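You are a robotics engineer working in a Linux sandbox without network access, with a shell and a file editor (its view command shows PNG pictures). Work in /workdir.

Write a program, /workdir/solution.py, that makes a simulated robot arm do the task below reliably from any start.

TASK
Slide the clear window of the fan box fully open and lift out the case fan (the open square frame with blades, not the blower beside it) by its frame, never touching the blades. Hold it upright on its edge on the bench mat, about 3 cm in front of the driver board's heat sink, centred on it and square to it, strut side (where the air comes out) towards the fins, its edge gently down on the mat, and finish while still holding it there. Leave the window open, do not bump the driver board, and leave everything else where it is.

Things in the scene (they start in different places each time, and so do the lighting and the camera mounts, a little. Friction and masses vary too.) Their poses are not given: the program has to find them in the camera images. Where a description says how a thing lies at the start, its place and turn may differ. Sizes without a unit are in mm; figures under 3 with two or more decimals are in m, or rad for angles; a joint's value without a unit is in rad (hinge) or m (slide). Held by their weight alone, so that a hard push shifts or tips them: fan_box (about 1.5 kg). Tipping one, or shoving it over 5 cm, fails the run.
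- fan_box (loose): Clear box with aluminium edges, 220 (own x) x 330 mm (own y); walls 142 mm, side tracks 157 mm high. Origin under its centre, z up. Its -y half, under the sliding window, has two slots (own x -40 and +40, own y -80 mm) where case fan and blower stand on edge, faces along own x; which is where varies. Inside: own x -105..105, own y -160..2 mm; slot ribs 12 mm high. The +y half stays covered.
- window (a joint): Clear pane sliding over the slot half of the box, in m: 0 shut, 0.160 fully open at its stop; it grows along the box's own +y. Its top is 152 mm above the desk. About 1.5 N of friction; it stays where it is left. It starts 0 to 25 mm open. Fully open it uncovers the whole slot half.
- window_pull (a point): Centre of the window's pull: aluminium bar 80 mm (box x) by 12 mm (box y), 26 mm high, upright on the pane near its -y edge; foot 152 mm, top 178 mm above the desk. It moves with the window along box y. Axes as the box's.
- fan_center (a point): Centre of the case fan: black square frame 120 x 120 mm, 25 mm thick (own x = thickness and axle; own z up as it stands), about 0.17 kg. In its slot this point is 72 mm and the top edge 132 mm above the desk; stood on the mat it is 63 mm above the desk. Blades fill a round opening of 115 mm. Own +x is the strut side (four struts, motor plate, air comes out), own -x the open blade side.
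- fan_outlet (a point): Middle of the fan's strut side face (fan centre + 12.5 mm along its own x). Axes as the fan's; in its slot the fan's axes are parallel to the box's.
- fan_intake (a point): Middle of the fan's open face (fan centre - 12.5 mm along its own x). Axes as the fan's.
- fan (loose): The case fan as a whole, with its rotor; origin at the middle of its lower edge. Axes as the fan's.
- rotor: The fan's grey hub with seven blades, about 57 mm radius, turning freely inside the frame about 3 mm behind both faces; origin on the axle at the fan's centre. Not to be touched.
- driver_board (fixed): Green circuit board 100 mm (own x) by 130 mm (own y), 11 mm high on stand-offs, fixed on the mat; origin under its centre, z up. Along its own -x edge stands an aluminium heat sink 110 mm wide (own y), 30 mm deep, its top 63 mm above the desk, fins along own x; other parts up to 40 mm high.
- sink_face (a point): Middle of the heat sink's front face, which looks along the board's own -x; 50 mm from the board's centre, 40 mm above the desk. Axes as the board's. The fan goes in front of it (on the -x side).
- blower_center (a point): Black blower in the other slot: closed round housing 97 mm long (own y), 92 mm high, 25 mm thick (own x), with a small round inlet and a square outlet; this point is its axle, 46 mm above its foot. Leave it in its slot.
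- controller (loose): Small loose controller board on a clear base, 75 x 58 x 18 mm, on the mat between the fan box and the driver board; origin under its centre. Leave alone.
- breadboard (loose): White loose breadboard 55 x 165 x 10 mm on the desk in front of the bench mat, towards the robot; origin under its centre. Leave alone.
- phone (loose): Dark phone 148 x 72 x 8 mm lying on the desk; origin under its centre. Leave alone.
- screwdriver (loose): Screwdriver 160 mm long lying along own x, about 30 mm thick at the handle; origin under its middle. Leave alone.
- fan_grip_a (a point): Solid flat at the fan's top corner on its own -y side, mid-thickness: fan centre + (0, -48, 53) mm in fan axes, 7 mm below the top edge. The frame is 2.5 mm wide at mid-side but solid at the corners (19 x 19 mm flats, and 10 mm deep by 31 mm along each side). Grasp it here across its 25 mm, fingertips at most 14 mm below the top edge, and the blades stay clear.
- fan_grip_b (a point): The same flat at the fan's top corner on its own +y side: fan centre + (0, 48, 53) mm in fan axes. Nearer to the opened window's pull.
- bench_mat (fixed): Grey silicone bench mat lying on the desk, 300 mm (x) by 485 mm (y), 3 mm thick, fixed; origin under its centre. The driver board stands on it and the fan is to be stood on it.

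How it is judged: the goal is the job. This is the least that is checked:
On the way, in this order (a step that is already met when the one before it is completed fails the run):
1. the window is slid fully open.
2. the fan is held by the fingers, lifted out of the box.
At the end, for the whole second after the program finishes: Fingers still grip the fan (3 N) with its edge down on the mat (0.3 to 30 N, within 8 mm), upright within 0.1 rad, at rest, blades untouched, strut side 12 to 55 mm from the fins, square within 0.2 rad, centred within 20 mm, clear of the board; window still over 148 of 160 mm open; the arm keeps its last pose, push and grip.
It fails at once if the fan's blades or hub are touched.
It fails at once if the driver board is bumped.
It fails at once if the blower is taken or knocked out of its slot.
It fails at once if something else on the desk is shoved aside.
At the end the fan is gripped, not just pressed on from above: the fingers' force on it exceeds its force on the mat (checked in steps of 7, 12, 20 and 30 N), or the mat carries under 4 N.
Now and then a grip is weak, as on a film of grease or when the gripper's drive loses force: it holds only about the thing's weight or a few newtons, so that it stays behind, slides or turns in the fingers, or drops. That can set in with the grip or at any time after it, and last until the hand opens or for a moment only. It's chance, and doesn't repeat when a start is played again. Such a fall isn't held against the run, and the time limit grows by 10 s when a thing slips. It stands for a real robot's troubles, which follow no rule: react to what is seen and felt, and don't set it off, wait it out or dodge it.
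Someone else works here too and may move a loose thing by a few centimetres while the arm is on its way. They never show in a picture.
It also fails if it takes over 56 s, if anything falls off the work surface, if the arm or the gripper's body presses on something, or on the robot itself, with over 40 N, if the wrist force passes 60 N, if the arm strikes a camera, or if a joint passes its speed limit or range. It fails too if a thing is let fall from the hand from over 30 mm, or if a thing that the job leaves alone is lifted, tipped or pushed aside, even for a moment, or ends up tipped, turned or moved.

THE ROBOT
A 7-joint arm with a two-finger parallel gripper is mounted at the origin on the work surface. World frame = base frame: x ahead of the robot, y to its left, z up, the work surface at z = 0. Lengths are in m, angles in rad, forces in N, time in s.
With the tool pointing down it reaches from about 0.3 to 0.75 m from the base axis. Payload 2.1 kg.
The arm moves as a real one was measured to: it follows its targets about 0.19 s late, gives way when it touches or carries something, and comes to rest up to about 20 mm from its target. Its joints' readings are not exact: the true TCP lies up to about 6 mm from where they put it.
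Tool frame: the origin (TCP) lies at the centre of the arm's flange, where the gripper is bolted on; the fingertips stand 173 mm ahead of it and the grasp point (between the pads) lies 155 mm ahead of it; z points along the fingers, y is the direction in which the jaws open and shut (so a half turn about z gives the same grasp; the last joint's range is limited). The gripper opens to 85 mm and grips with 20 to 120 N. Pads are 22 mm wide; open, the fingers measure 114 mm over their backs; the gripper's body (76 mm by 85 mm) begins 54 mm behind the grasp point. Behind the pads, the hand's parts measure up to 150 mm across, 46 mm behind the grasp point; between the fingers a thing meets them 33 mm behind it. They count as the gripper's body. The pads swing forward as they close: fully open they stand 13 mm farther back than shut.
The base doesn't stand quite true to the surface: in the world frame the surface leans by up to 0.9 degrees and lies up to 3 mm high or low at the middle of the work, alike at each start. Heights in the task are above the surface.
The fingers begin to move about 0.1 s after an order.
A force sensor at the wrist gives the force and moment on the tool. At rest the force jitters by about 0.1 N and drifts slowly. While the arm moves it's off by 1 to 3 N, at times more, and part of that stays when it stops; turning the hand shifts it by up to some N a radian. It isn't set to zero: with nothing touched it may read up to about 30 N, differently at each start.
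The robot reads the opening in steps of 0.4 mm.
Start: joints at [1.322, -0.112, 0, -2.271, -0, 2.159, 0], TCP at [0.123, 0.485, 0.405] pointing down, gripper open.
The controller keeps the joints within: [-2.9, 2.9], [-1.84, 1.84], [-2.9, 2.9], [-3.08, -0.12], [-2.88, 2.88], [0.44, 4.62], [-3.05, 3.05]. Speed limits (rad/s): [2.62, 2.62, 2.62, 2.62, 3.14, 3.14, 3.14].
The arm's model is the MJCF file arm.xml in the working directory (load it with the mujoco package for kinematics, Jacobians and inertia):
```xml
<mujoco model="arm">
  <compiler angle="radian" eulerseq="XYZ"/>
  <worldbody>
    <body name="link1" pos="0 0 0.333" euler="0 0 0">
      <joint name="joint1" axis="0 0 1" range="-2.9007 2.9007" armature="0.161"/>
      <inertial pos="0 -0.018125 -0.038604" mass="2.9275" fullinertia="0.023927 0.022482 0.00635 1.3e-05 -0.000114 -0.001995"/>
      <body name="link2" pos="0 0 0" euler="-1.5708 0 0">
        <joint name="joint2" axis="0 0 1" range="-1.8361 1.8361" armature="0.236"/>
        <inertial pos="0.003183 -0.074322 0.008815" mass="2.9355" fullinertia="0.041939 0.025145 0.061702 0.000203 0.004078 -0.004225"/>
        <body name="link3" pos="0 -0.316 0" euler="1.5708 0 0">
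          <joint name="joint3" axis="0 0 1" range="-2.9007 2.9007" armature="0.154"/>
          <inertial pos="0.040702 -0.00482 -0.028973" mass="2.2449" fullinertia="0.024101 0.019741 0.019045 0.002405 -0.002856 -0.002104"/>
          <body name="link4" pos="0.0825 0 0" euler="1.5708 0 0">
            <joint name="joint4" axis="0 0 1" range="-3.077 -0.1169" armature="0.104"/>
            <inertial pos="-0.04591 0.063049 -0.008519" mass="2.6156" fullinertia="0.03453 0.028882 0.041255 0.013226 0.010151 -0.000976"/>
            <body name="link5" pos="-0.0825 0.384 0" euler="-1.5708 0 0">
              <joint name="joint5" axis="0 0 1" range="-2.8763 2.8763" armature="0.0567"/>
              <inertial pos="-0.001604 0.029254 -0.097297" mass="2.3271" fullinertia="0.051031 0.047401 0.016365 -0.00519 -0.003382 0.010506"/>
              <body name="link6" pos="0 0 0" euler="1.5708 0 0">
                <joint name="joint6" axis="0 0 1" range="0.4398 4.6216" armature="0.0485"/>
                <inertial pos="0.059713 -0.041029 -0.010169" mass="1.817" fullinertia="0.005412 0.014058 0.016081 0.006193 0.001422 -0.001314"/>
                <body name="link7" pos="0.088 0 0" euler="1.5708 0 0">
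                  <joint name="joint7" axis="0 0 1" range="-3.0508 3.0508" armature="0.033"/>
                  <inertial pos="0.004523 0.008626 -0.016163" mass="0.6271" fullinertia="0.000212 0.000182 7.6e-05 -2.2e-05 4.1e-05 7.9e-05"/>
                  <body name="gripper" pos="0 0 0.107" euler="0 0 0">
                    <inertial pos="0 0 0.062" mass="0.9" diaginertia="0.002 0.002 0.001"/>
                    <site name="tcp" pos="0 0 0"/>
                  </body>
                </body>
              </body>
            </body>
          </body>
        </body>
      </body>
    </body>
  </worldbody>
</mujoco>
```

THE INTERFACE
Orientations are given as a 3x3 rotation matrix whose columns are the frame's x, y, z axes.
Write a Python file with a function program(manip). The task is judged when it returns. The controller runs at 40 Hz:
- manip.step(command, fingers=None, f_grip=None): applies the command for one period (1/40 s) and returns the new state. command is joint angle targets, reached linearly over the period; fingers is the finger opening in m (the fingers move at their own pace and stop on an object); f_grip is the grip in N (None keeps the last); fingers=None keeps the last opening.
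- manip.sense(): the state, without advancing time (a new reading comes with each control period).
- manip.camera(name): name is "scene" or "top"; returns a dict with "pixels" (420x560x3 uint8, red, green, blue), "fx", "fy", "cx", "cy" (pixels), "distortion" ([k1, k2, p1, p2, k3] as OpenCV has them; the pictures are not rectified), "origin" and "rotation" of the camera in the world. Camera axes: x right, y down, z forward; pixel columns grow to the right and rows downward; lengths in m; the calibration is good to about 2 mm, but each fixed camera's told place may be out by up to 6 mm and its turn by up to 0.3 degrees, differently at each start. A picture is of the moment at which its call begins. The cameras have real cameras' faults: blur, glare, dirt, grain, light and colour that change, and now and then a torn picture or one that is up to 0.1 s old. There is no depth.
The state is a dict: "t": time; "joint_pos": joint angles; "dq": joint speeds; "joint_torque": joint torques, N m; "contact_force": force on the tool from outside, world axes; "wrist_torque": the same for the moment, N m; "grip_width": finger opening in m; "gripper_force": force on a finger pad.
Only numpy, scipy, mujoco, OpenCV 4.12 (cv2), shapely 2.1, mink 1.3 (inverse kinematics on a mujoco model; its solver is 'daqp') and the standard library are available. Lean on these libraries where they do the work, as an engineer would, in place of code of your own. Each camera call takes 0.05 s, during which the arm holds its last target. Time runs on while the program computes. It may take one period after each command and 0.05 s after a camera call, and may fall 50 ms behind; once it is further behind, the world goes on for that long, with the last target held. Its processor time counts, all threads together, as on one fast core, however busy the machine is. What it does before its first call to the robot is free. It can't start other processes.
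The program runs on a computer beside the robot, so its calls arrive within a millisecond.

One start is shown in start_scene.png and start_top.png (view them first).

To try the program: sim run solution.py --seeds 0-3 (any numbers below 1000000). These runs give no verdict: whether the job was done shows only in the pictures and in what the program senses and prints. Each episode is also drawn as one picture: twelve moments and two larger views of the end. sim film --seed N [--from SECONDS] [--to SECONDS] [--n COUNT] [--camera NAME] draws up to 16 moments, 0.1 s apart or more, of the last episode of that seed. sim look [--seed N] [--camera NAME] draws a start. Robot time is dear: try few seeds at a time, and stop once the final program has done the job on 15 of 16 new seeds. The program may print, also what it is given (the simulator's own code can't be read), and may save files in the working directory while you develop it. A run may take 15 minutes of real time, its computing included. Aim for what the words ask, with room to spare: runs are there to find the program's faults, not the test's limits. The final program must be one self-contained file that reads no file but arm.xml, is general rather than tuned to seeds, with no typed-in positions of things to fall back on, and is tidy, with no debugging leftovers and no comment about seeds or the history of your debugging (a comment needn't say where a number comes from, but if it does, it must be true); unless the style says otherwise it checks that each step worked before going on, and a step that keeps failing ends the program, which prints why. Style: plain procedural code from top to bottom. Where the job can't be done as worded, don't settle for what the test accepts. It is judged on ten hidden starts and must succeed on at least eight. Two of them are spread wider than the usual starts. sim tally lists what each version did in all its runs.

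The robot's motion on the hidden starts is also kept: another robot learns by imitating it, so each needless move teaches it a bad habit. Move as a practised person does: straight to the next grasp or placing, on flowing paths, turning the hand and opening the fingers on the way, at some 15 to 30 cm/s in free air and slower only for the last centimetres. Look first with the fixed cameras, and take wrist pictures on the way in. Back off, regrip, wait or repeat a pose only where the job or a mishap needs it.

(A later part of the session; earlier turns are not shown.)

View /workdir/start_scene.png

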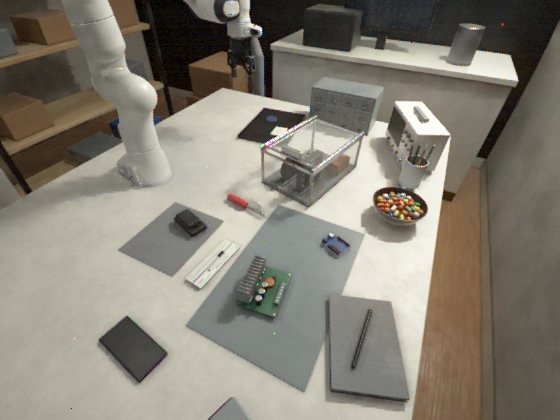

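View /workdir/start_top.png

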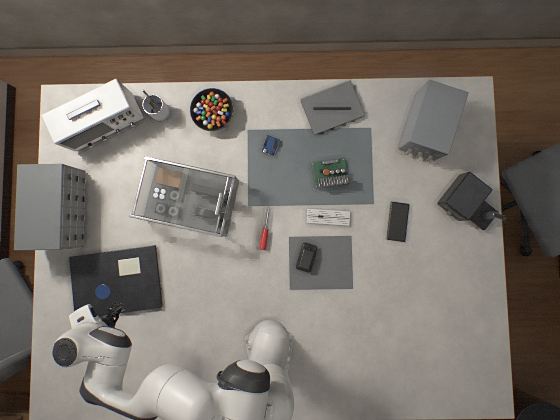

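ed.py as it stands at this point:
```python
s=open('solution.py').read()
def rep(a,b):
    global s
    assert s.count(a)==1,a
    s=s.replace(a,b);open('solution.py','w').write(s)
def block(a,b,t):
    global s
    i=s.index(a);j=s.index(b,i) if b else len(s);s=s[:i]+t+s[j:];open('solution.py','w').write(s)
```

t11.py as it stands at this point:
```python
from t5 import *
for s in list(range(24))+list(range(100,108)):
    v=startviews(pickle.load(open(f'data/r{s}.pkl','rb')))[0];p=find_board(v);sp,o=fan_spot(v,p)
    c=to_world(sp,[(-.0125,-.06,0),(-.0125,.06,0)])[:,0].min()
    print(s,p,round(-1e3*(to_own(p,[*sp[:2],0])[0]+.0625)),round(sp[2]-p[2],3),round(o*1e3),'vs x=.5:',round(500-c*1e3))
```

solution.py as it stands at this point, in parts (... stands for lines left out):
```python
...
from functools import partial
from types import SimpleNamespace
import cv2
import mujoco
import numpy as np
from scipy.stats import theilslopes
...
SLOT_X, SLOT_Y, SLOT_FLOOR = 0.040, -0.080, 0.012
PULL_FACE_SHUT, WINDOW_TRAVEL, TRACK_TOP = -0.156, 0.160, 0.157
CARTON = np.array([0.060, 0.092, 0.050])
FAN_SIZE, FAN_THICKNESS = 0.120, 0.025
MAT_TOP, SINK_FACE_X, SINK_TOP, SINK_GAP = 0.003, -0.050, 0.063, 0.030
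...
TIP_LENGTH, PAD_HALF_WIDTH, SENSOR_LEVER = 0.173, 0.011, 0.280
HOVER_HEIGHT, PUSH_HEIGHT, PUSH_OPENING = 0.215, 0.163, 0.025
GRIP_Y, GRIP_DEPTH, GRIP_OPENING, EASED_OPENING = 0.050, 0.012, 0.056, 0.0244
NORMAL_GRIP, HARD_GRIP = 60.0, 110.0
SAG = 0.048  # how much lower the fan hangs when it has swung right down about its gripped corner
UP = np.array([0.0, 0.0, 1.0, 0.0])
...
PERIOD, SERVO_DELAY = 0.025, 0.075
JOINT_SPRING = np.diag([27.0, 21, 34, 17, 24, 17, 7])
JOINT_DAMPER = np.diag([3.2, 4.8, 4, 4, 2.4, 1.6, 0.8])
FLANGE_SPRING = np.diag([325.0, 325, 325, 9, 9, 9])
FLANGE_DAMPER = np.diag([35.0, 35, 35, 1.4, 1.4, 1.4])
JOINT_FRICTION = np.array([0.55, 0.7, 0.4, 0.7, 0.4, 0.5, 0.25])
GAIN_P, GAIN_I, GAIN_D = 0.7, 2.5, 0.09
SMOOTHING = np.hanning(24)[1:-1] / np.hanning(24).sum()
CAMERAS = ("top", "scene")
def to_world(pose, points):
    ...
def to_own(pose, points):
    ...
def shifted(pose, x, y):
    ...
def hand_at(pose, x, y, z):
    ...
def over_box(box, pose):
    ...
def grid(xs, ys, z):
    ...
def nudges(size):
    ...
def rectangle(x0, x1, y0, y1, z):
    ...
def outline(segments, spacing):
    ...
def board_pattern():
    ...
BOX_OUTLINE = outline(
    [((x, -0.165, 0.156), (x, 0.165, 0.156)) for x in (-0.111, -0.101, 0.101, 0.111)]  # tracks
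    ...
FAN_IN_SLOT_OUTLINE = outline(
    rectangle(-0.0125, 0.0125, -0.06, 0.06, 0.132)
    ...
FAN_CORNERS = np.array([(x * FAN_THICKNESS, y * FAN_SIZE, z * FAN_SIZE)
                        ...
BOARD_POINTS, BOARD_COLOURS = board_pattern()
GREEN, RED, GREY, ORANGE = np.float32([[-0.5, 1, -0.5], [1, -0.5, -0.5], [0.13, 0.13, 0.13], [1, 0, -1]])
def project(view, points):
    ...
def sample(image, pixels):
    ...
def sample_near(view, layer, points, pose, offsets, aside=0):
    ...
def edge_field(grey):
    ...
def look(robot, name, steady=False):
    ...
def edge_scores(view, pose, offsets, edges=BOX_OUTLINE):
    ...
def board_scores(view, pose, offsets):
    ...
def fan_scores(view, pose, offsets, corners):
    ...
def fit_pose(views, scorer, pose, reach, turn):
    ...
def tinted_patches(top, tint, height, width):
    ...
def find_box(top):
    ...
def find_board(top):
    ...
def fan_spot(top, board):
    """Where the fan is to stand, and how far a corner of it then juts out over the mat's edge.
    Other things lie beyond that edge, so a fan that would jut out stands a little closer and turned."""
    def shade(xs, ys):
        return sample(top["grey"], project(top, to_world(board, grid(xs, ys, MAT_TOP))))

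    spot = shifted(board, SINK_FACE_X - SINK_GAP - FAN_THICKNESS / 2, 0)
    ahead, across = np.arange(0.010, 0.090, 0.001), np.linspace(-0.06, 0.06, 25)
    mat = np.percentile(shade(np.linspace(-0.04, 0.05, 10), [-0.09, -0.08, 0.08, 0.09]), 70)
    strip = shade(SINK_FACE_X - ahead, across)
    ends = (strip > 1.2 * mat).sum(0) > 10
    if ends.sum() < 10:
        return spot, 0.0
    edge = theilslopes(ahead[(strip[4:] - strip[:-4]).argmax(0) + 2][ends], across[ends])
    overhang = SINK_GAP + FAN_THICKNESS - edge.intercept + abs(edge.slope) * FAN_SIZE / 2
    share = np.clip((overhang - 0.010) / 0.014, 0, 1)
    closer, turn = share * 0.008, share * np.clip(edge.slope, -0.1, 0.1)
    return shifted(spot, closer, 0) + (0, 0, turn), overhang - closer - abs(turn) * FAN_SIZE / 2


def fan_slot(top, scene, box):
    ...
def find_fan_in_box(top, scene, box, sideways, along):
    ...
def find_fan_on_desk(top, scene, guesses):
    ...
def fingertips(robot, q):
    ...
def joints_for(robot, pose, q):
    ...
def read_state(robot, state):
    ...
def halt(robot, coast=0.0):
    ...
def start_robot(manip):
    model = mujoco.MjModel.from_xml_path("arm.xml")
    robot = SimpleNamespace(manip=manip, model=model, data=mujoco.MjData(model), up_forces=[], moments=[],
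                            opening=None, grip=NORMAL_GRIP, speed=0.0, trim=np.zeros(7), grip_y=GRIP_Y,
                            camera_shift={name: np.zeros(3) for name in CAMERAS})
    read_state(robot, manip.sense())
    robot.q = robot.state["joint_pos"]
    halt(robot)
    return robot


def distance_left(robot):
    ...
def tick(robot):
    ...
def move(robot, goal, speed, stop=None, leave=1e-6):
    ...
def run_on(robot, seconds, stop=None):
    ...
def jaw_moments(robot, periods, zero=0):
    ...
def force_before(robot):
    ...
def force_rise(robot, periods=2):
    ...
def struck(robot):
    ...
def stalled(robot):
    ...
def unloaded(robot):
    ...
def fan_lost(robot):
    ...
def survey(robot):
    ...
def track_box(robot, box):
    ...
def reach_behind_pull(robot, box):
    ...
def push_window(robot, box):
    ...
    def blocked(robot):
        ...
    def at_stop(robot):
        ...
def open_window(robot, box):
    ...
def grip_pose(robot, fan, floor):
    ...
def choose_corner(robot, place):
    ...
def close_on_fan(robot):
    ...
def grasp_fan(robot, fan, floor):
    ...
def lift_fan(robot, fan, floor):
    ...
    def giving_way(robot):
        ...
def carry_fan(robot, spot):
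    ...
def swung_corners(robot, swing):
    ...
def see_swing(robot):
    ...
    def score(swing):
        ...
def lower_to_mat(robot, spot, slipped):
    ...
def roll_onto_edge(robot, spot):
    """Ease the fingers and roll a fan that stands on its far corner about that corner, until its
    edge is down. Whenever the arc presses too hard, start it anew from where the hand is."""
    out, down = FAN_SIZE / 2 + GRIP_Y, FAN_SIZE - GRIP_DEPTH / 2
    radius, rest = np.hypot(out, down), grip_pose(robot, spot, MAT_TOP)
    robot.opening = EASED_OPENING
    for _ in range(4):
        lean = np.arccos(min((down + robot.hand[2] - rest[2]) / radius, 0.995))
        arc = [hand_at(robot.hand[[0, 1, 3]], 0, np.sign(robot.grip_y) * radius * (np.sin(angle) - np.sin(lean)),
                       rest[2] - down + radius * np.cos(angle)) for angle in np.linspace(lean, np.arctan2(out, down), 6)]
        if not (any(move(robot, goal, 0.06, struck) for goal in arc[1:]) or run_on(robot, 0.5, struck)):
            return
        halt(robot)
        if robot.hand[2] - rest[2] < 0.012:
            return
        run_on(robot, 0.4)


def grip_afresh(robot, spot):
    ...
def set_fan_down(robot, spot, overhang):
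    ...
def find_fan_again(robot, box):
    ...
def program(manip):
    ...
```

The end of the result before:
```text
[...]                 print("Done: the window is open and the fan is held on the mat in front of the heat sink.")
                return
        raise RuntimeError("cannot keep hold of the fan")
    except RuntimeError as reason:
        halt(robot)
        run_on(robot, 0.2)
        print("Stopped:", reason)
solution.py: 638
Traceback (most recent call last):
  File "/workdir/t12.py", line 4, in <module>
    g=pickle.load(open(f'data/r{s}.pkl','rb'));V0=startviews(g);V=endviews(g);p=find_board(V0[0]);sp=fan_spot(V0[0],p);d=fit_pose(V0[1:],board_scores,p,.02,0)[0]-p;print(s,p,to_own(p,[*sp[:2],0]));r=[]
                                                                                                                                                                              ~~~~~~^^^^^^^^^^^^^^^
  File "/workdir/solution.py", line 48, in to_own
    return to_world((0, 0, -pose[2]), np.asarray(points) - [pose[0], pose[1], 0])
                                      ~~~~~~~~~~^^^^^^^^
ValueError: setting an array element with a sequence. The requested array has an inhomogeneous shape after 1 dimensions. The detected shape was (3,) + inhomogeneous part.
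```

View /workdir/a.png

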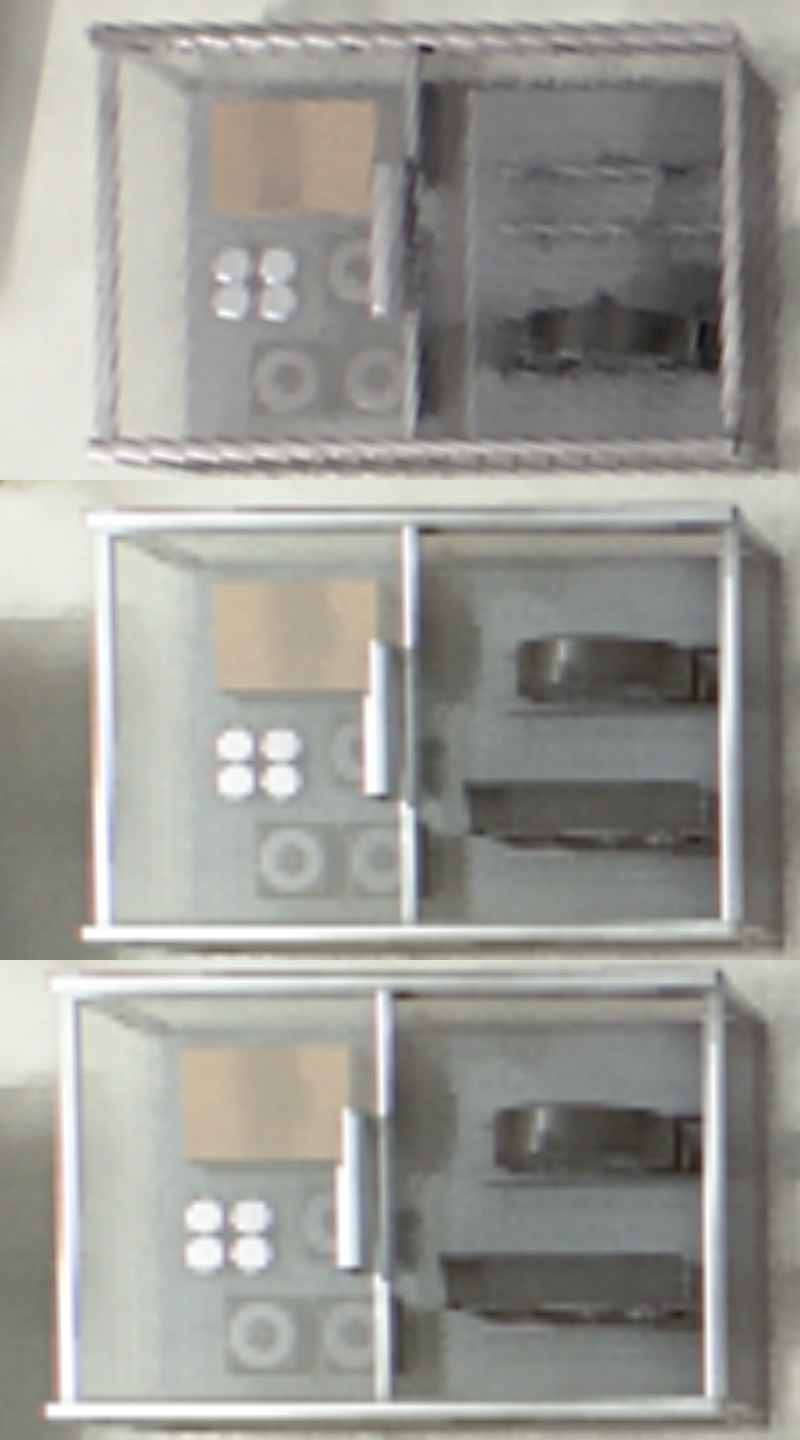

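```bash
cd /workdir; python - <<'E'
from ed import *
rep('[-0.09, -0.08, 0.08, 0.09]), 70)','[-0.10, -0.08, 0.08, 0.10]), 85)')
rep('np.linspace(-0.04, 0.05, 10)','np.linspace(-0.02, 0.07, 10)')
rep('1.2 * mat','1.25 * mat')
rep('''        arc = [hand_at(robot.hand[[0, 1, 3]], 0, np.sign(robot.grip_y) * radius * (np.sin(angle) - np.sin(lean)),
                       rest[2] - down + radius * np.cos(angle)) for angle in np.linspace(lean, np.arctan2(out, down), 6)]
''','''        angles = np.linspace(lean, np.arctan2(out, down), 6)
        arc = [hand_at(robot.hand[[0, 1, 3]], 0, np.sign(robot.grip_y) * radius * (np.sin(angle) - np.sin(lean)),
                       rest[2] - down + radius * np.cos(angle)) for angle in angles]
''')
rep('''grip_y=GRIP_Y,
                            camera_shift''','''grip_y=GRIP_Y,
                            empty_moment=None, camera_shift''')
E
python t11.py | awk '$NF>-30 || $(NF-3)!=0'; grep -n "DBG\|seed" solution.py; sim run solution.py --seeds 200-207
```

```text
6 [ 0.599 -0.104 -0.427] 24 0.078 10 vs x=.5: 12
11 [ 0.588 -0.15  -0.027] 30 0.0 10 vs x=.5: 18
16 [ 0.622 -0.205 -0.037] 30 0.0 -19 vs x=.5: -15
17 [ 0.613 -0.199 -0.097] 30 0.0 -10 vs x=.5: -3
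19 [ 0.603 -0.114 -0.187] 28 0.024 10 vs x=.5: 8
21 [ 0.641 -0.121 -0.312] 30 0.0 0 vs x=.5: -23
23 [ 0.633 -0.171 -0.132] 30 0.0 0 vs x=.5: -21
102 [ 0.634 -0.207  0.108] 30 0.0 -19 vs x=.5: -23
105 [ 0.612 -0.264 -0.192] 29 0.014 10 vs x=.5: 1
107 [ 0.59  -0.178 -0.287] 22 0.1 18 vs x=.5: 15
seed 200: ran (13.45 s, 0.15 s of it while the program computed)
  peaks (forces smoothed over 0.04 s; joint_speed as a share of its limit): {'wrist_N': 4.81, 'joint_speed': 0.27}
  printed:
    Done: the window is open and the fan is held on the mat in front of the heat sink.
seed 201: ran (13.42 s, 0.2 s of it while the program computed)
  peaks (forces smoothed over 0.04 s; joint_speed as a share of its limit): {'wrist_N': 4.64, 'joint_speed': 0.22}
  printed:
    Done: the window is open and the fan is held on the mat in front of the heat sink.
seed 202: ran (16.64 s, 0.17 s of it while the program computed)
  peaks (forces smoothed over 0.04 s; joint_speed as a share of its limit): {'wrist_N': 5.72, 'joint_speed': 0.23}
  printed:
    The fan has slipped in the fingers; standing it up to grip it afresh.
    Done: the window is open and the fan is held on the mat in front of the heat sink.
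seed 203: ran (13.32 s, 0.14 s of it while the program computed)
  peaks (forces smoothed over 0.04 s; joint_speed as a share of its limit): {'wrist_N': 4.66, 'joint_speed': 0.24}
  printed:
    Done: the window is open and the fan is held on the mat in front of the heat sink.
seed 204: ran (13.92 s, 0.07 s of it while the program computed)
  peaks (forces smoothed over 0.04 s; joint_speed as a share of its limit): {'wrist_N': 5.32, 'joint_speed': 0.23}
  printed:
    Done: the window is open and the fan is held on the mat in front of the heat sink.
seed 205: ran (12.93 s, 0.11 s of it while the program computed)
  peaks (forces smoothed over 0.04 s; joint_speed as a share of its limit): {'wrist_N': 4.06, 'joint_speed': 0.23}
  printed:
    Done: the window is open and the fan is held on the mat in front of the heat sink.
seed 206: ran (13.32 s, 0.15 s of it while the program computed)
  peaks (forces smoothed over 0.04 s; joint_speed as a share of its limit): {'wrist_N': 4.52, 'joint_speed': 0.26}
  printed:
    Done: the window is open and the fan is held on the mat in front of the heat sink.
seed 207: ran (13.36 s, 0.16 s of it while the program computed)
  peaks (forces smoothed over 0.04 s; joint_speed as a share of its limit): {'wrist_N': 4.61, 'joint_speed': 0.26}
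  printed:
    Done: the window is open and the fan is held on the mat in front of the heat sink.
seed 200 drawn, picture: /workdir/pics/film_75_200.png
seed 201 drawn, picture: /workdir/pics/film_75_201.png
seed 202 drawn, picture: /workdir/pics/film_75_202.png
seed 203 drawn, picture: /workdir/pics/film_75_203.png
seed 204 drawn, picture: /workdir/pics/film_75_204.png
seed 205 drawn, picture: /workdir/pics/film_75_205.png
seed 206 drawn, picture: /workdir/pics/film_75_206.png
seed 207 drawn, picture: /workdir/pics/film_75_207.png
8 run
```

```bash
cd /workdir; sim run solution.py --seeds 208-215 | grep -v drawn; cat > fin.py <<'E'
import cv2,glob,numpy as np
for name,rg in(('a.png',range(200,208)),('b.png',range(208,216))):
    T=[]
    for s in rg:
        im=cv2.imread(glob.glob(f'pics/film_*_{s}.png')[0])[675:]
        t=np.hstack([cv2.resize(im[140:290,110:420],None,fx=2.1,fy=2.1,interpolation=cv2.INTER_CUBIC),cv2.resize(im[190:350,820:980],(315,315),interpolation=cv2.INTER_CUBIC)]);cv2.putText(t,str(s),(5,25),0,.8,(0,0,255),2);T.append(t)
    cv2.imwrite(name,np.vstack([np.hstack(T[i:i+2]) for i in range(0,8,2)]))
E
python fin.py; sim tally | tail -32
```

View /workdir/a.png

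View /workdir/b.png

```text
seed 208: ran (13.42 s, 0.14 s of it while the program computed)
  peaks (forces smoothed over 0.04 s; joint_speed as a share of its limit): {'wrist_N': 4.19, 'joint_speed': 0.33}
  printed:
    Done: the window is open and the fan is held on the mat in front of the heat sink.
seed 209: ran (13.47 s, 0.1 s of it while the program computed)
  peaks (forces smoothed over 0.04 s; joint_speed as a share of its limit): {'wrist_N': 4.89, 'joint_speed': 0.34}
  printed:
    Done: the window is open and the fan is held on the mat in front of the heat sink.
seed 210: ran (13.81 s, 0.11 s of it while the program computed)
  peaks (forces smoothed over 0.04 s; joint_speed as a share of its limit): {'wrist_N': 4.03, 'joint_speed': 0.25}
  printed:
    Done: the window is open and the fan is held on the mat in front of the heat sink.
seed 211: ran (13.25 s, 0.12 s of it while the program computed)
  peaks (forces smoothed over 0.04 s; joint_speed as a share of its limit): {'wrist_N': 4.81, 'joint_speed': 0.25}
  printed:
    Done: the window is open and the fan is held on the mat in front of the heat sink.
seed 212: ran (13.57 s, 0.2 s of it while the program computed)
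  peaks (forces smoothed over 0.04 s; joint_speed as a share of its limit): {'wrist_N': 3.88, 'joint_speed': 0.3}
  printed:
    Done: the window is open and the fan is held on the mat in front of the heat sink.
seed 213: ran (12.96 s, 0.08 s of it while the program computed)
  peaks (forces smoothed over 0.04 s; joint_speed as a share of its limit): {'wrist_N': 4.83, 'joint_speed': 0.24}
  printed:
    Done: the window is open and the fan is held on the mat in front of the heat sink.
seed 214: ran (13.36 s, 0.16 s of it while the program computed)
  peaks (forces smoothed over 0.04 s; joint_speed as a share of its limit): {'wrist_N': 4.52, 'joint_speed': 0.22}
  printed:
    Done: the window is open and the fan is held on the mat in front of the heat sink.
seed 215: ran (13.07 s, 0.14 s of it while the program computed)
  peaks (forces smoothed over 0.04 s; joint_speed as a share of its limit): {'wrist_N': 5.39, 'joint_speed': 0.26}
  printed:
    Done: the window is open and the fan is held on the mat in front of the heat sink.
8 run
versions 1-12: 49 runs
version 13, dev.py: 1 runs, on seeds 21; peak wrist force 5 N, highest fall 0 mm, largest shift of a thing to be left alone 2 mm
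version 14, dev.py: 1 runs, on seeds 21; peak wrist force 7 N, highest fall 52 mm, largest shift of a thing to be left alone 21 mm
version 15, dev.py: 1 runs, on seeds 22; peak wrist force 5 N, highest fall 0 mm, largest shift of a thing to be left alone 2 mm
version 16, dev.py: 1 runs, on seeds 23; peak wrist force 5 N, highest fall 0 mm, largest shift of a thing to be left alone 1 mm
version 17, dev.py: 1 runs, on seeds 22; peak wrist force 5 N, highest fall 4 mm, largest shift of a thing to be left alone 2 mm
version 18, dev.py: 1 runs, on seeds 22; peak wrist force 11 N, highest fall 6 mm, largest shift of a thing to be left alone 2 mm
version 19, dev.py: 1 runs, on seeds 23; peak wrist force 5 N, highest fall 0 mm, largest shift of a thing to be left alone 1 mm
version 20, dev.py: 1 runs, on seeds 22; peak wrist force 13 N, highest fall 0 mm, largest shift of a thing to be left alone 2 mm
version 21, dev.py: 1 runs, on seeds 1; peak wrist force 17 N, highest fall 0 mm, largest shift of a thing to be left alone 2 mm
version 22, dev.py: 8 runs, on seeds 100-107; peak wrist force 6 N, highest fall 0 mm, largest shift of a thing to be left alone 4 mm
version 23, dev.py: 1 runs, on seeds 107; peak wrist force 5 N, highest fall 0 mm, largest shift of a thing to be left alone 4 mm
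version 24, solution.py as it stands: 16 runs, on seeds 200-215; peak wrist force 6 N, highest fall 0 mm, largest shift of a thing to be left alone 3 mm
```

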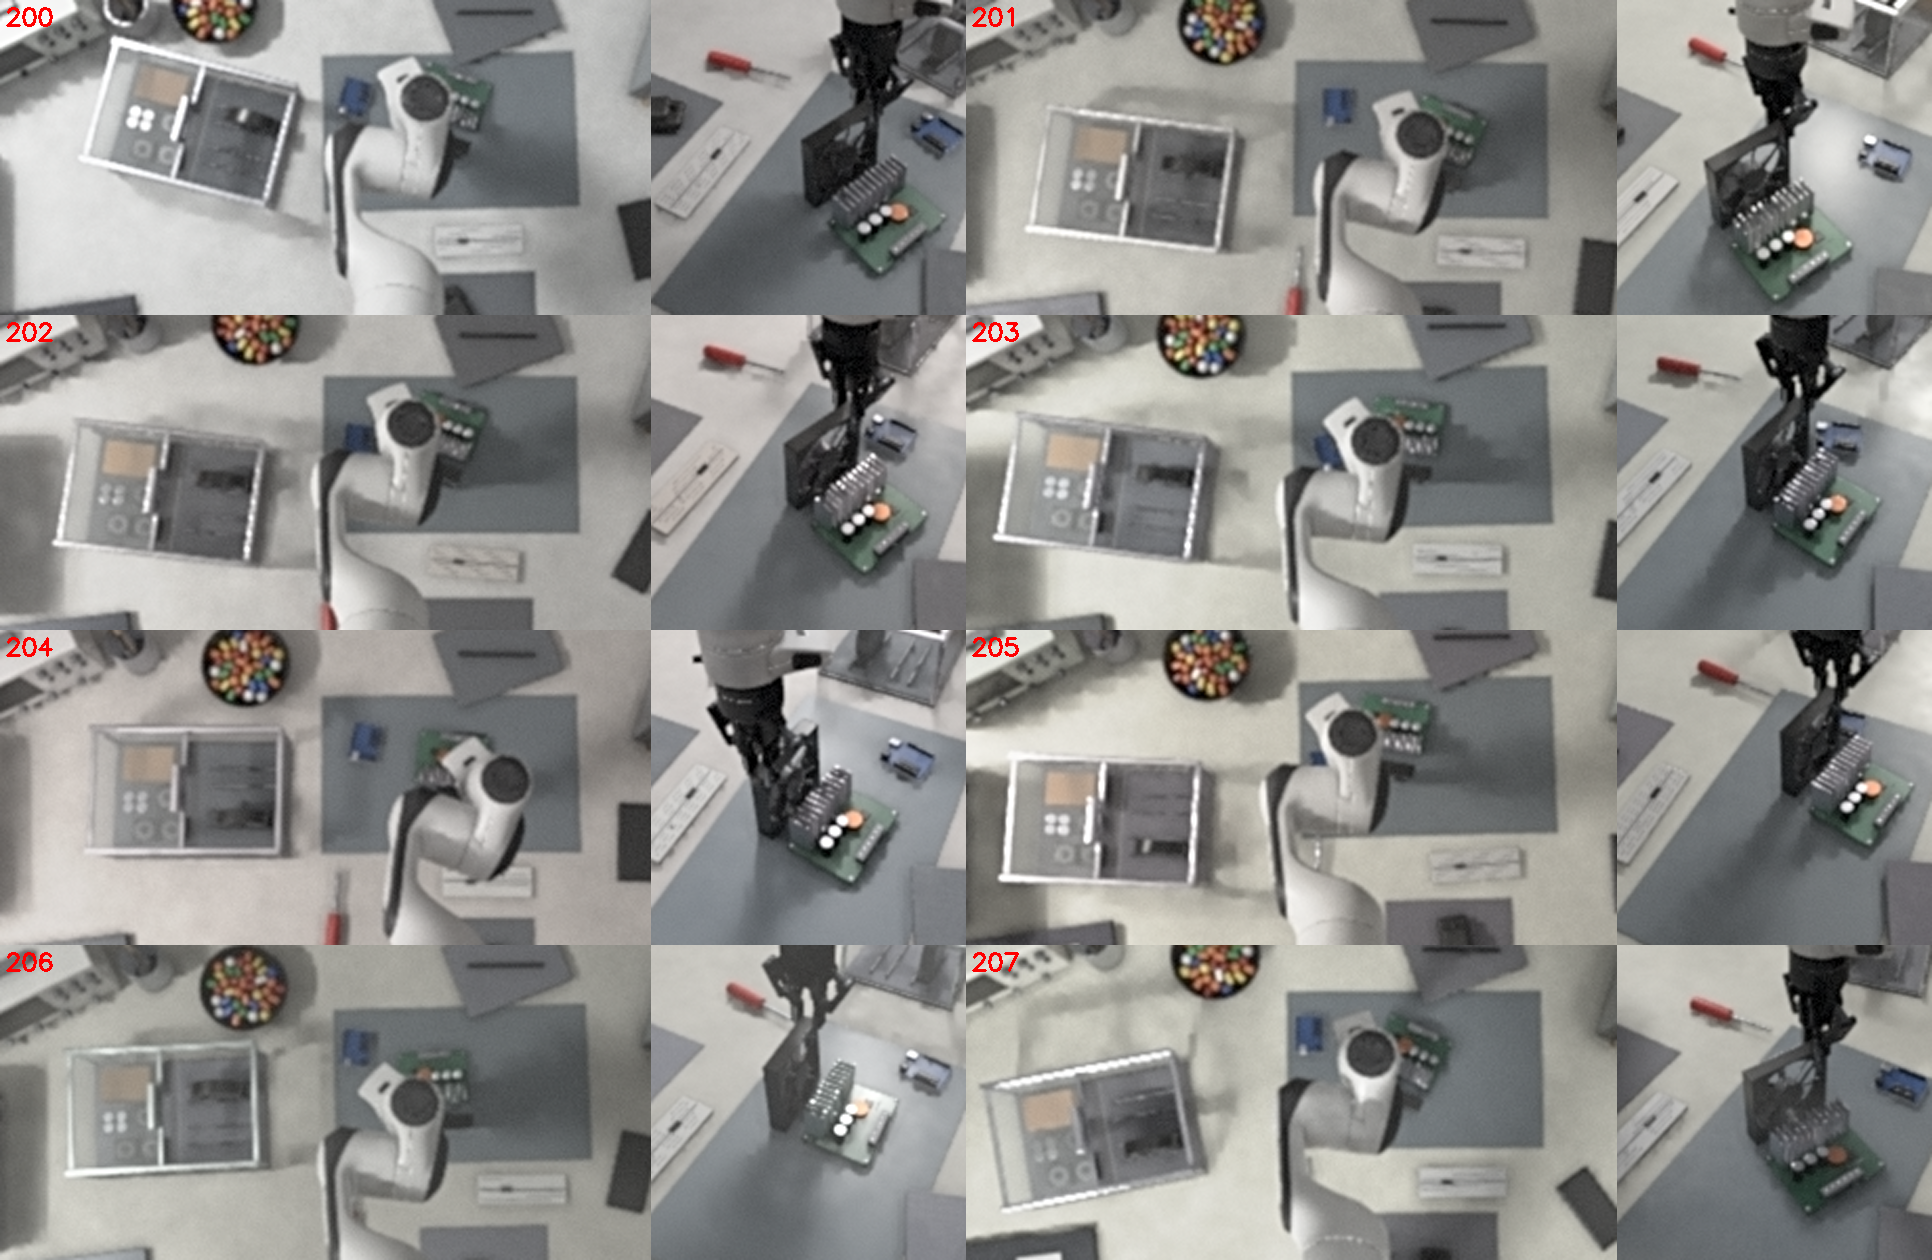

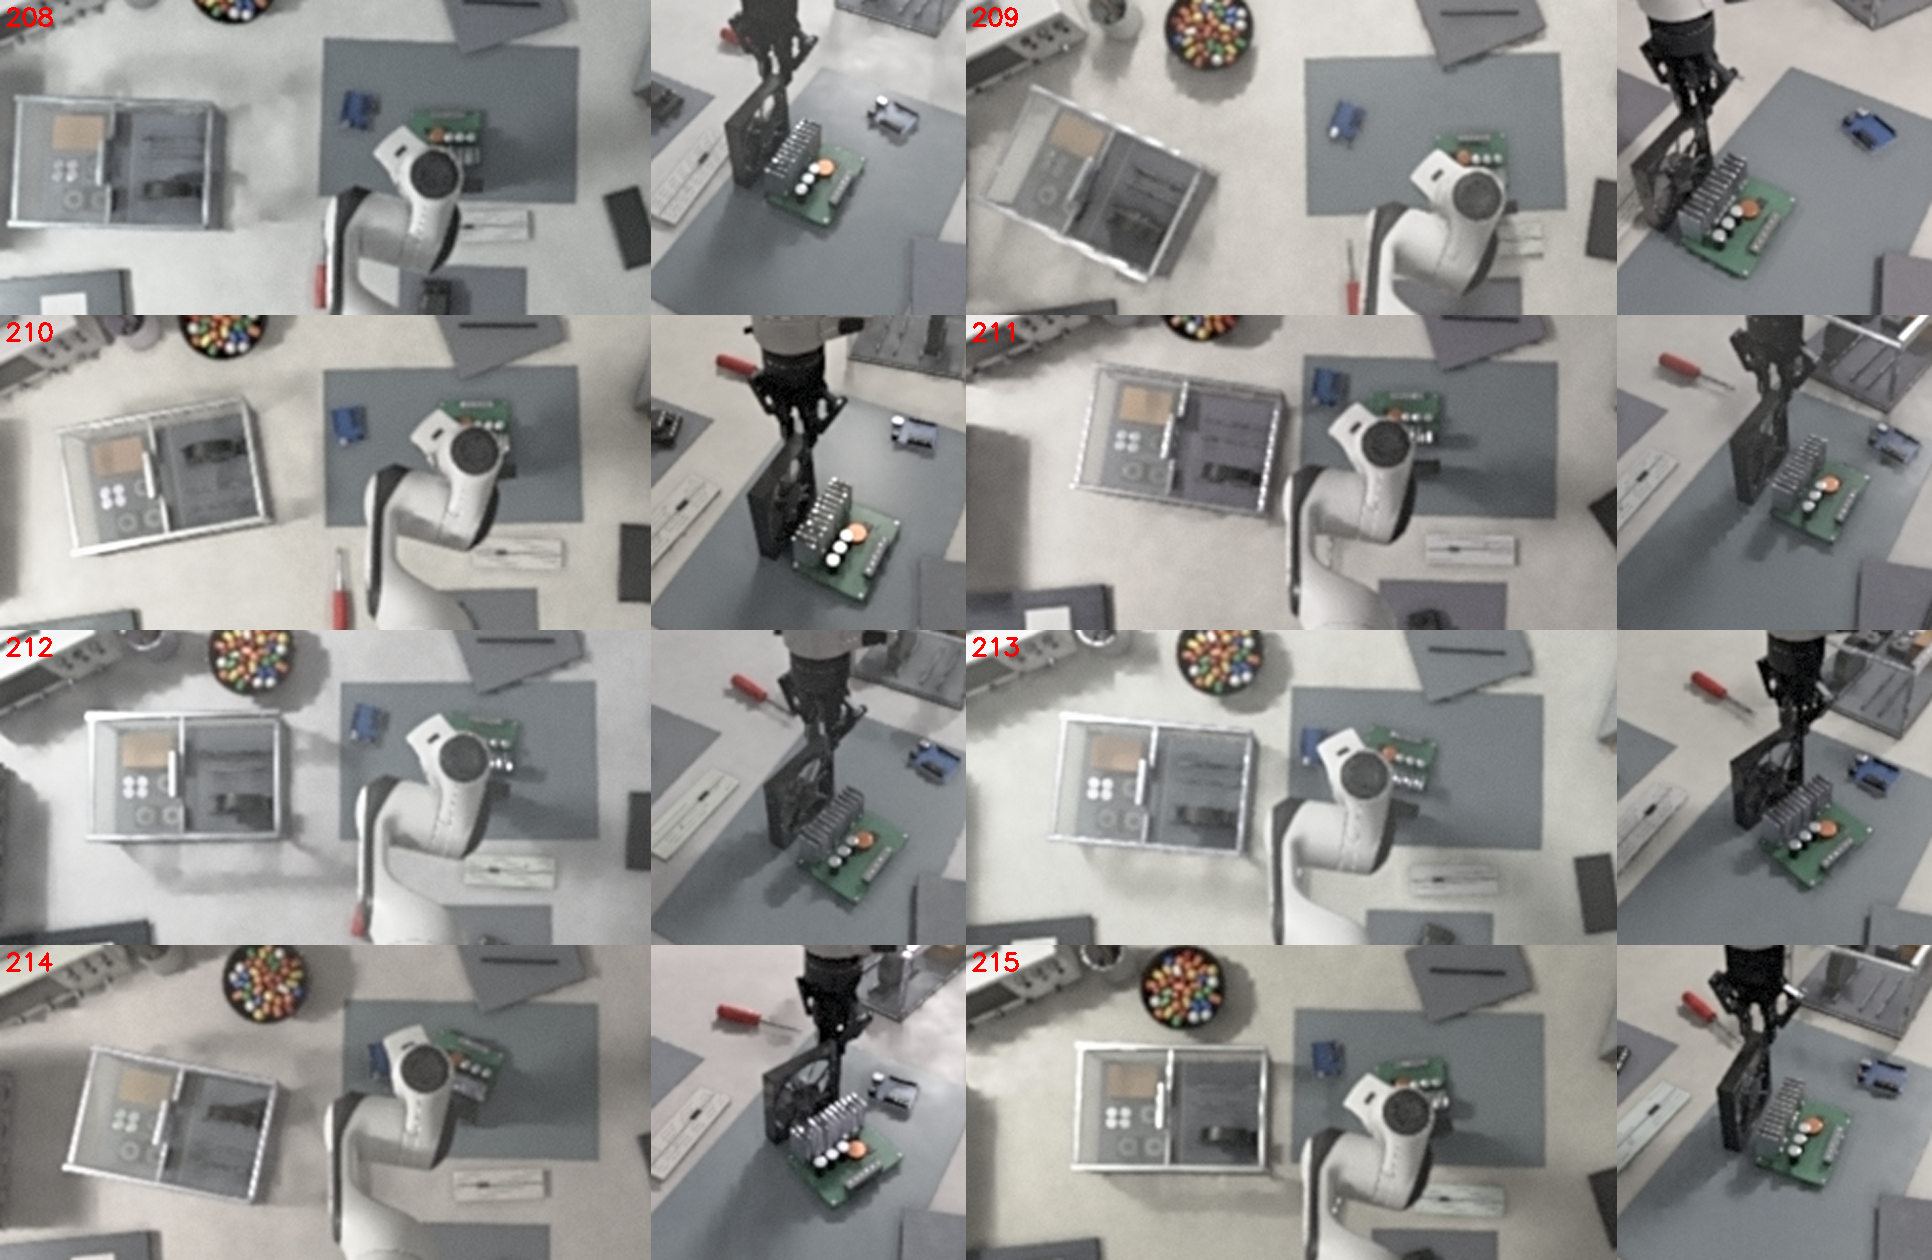

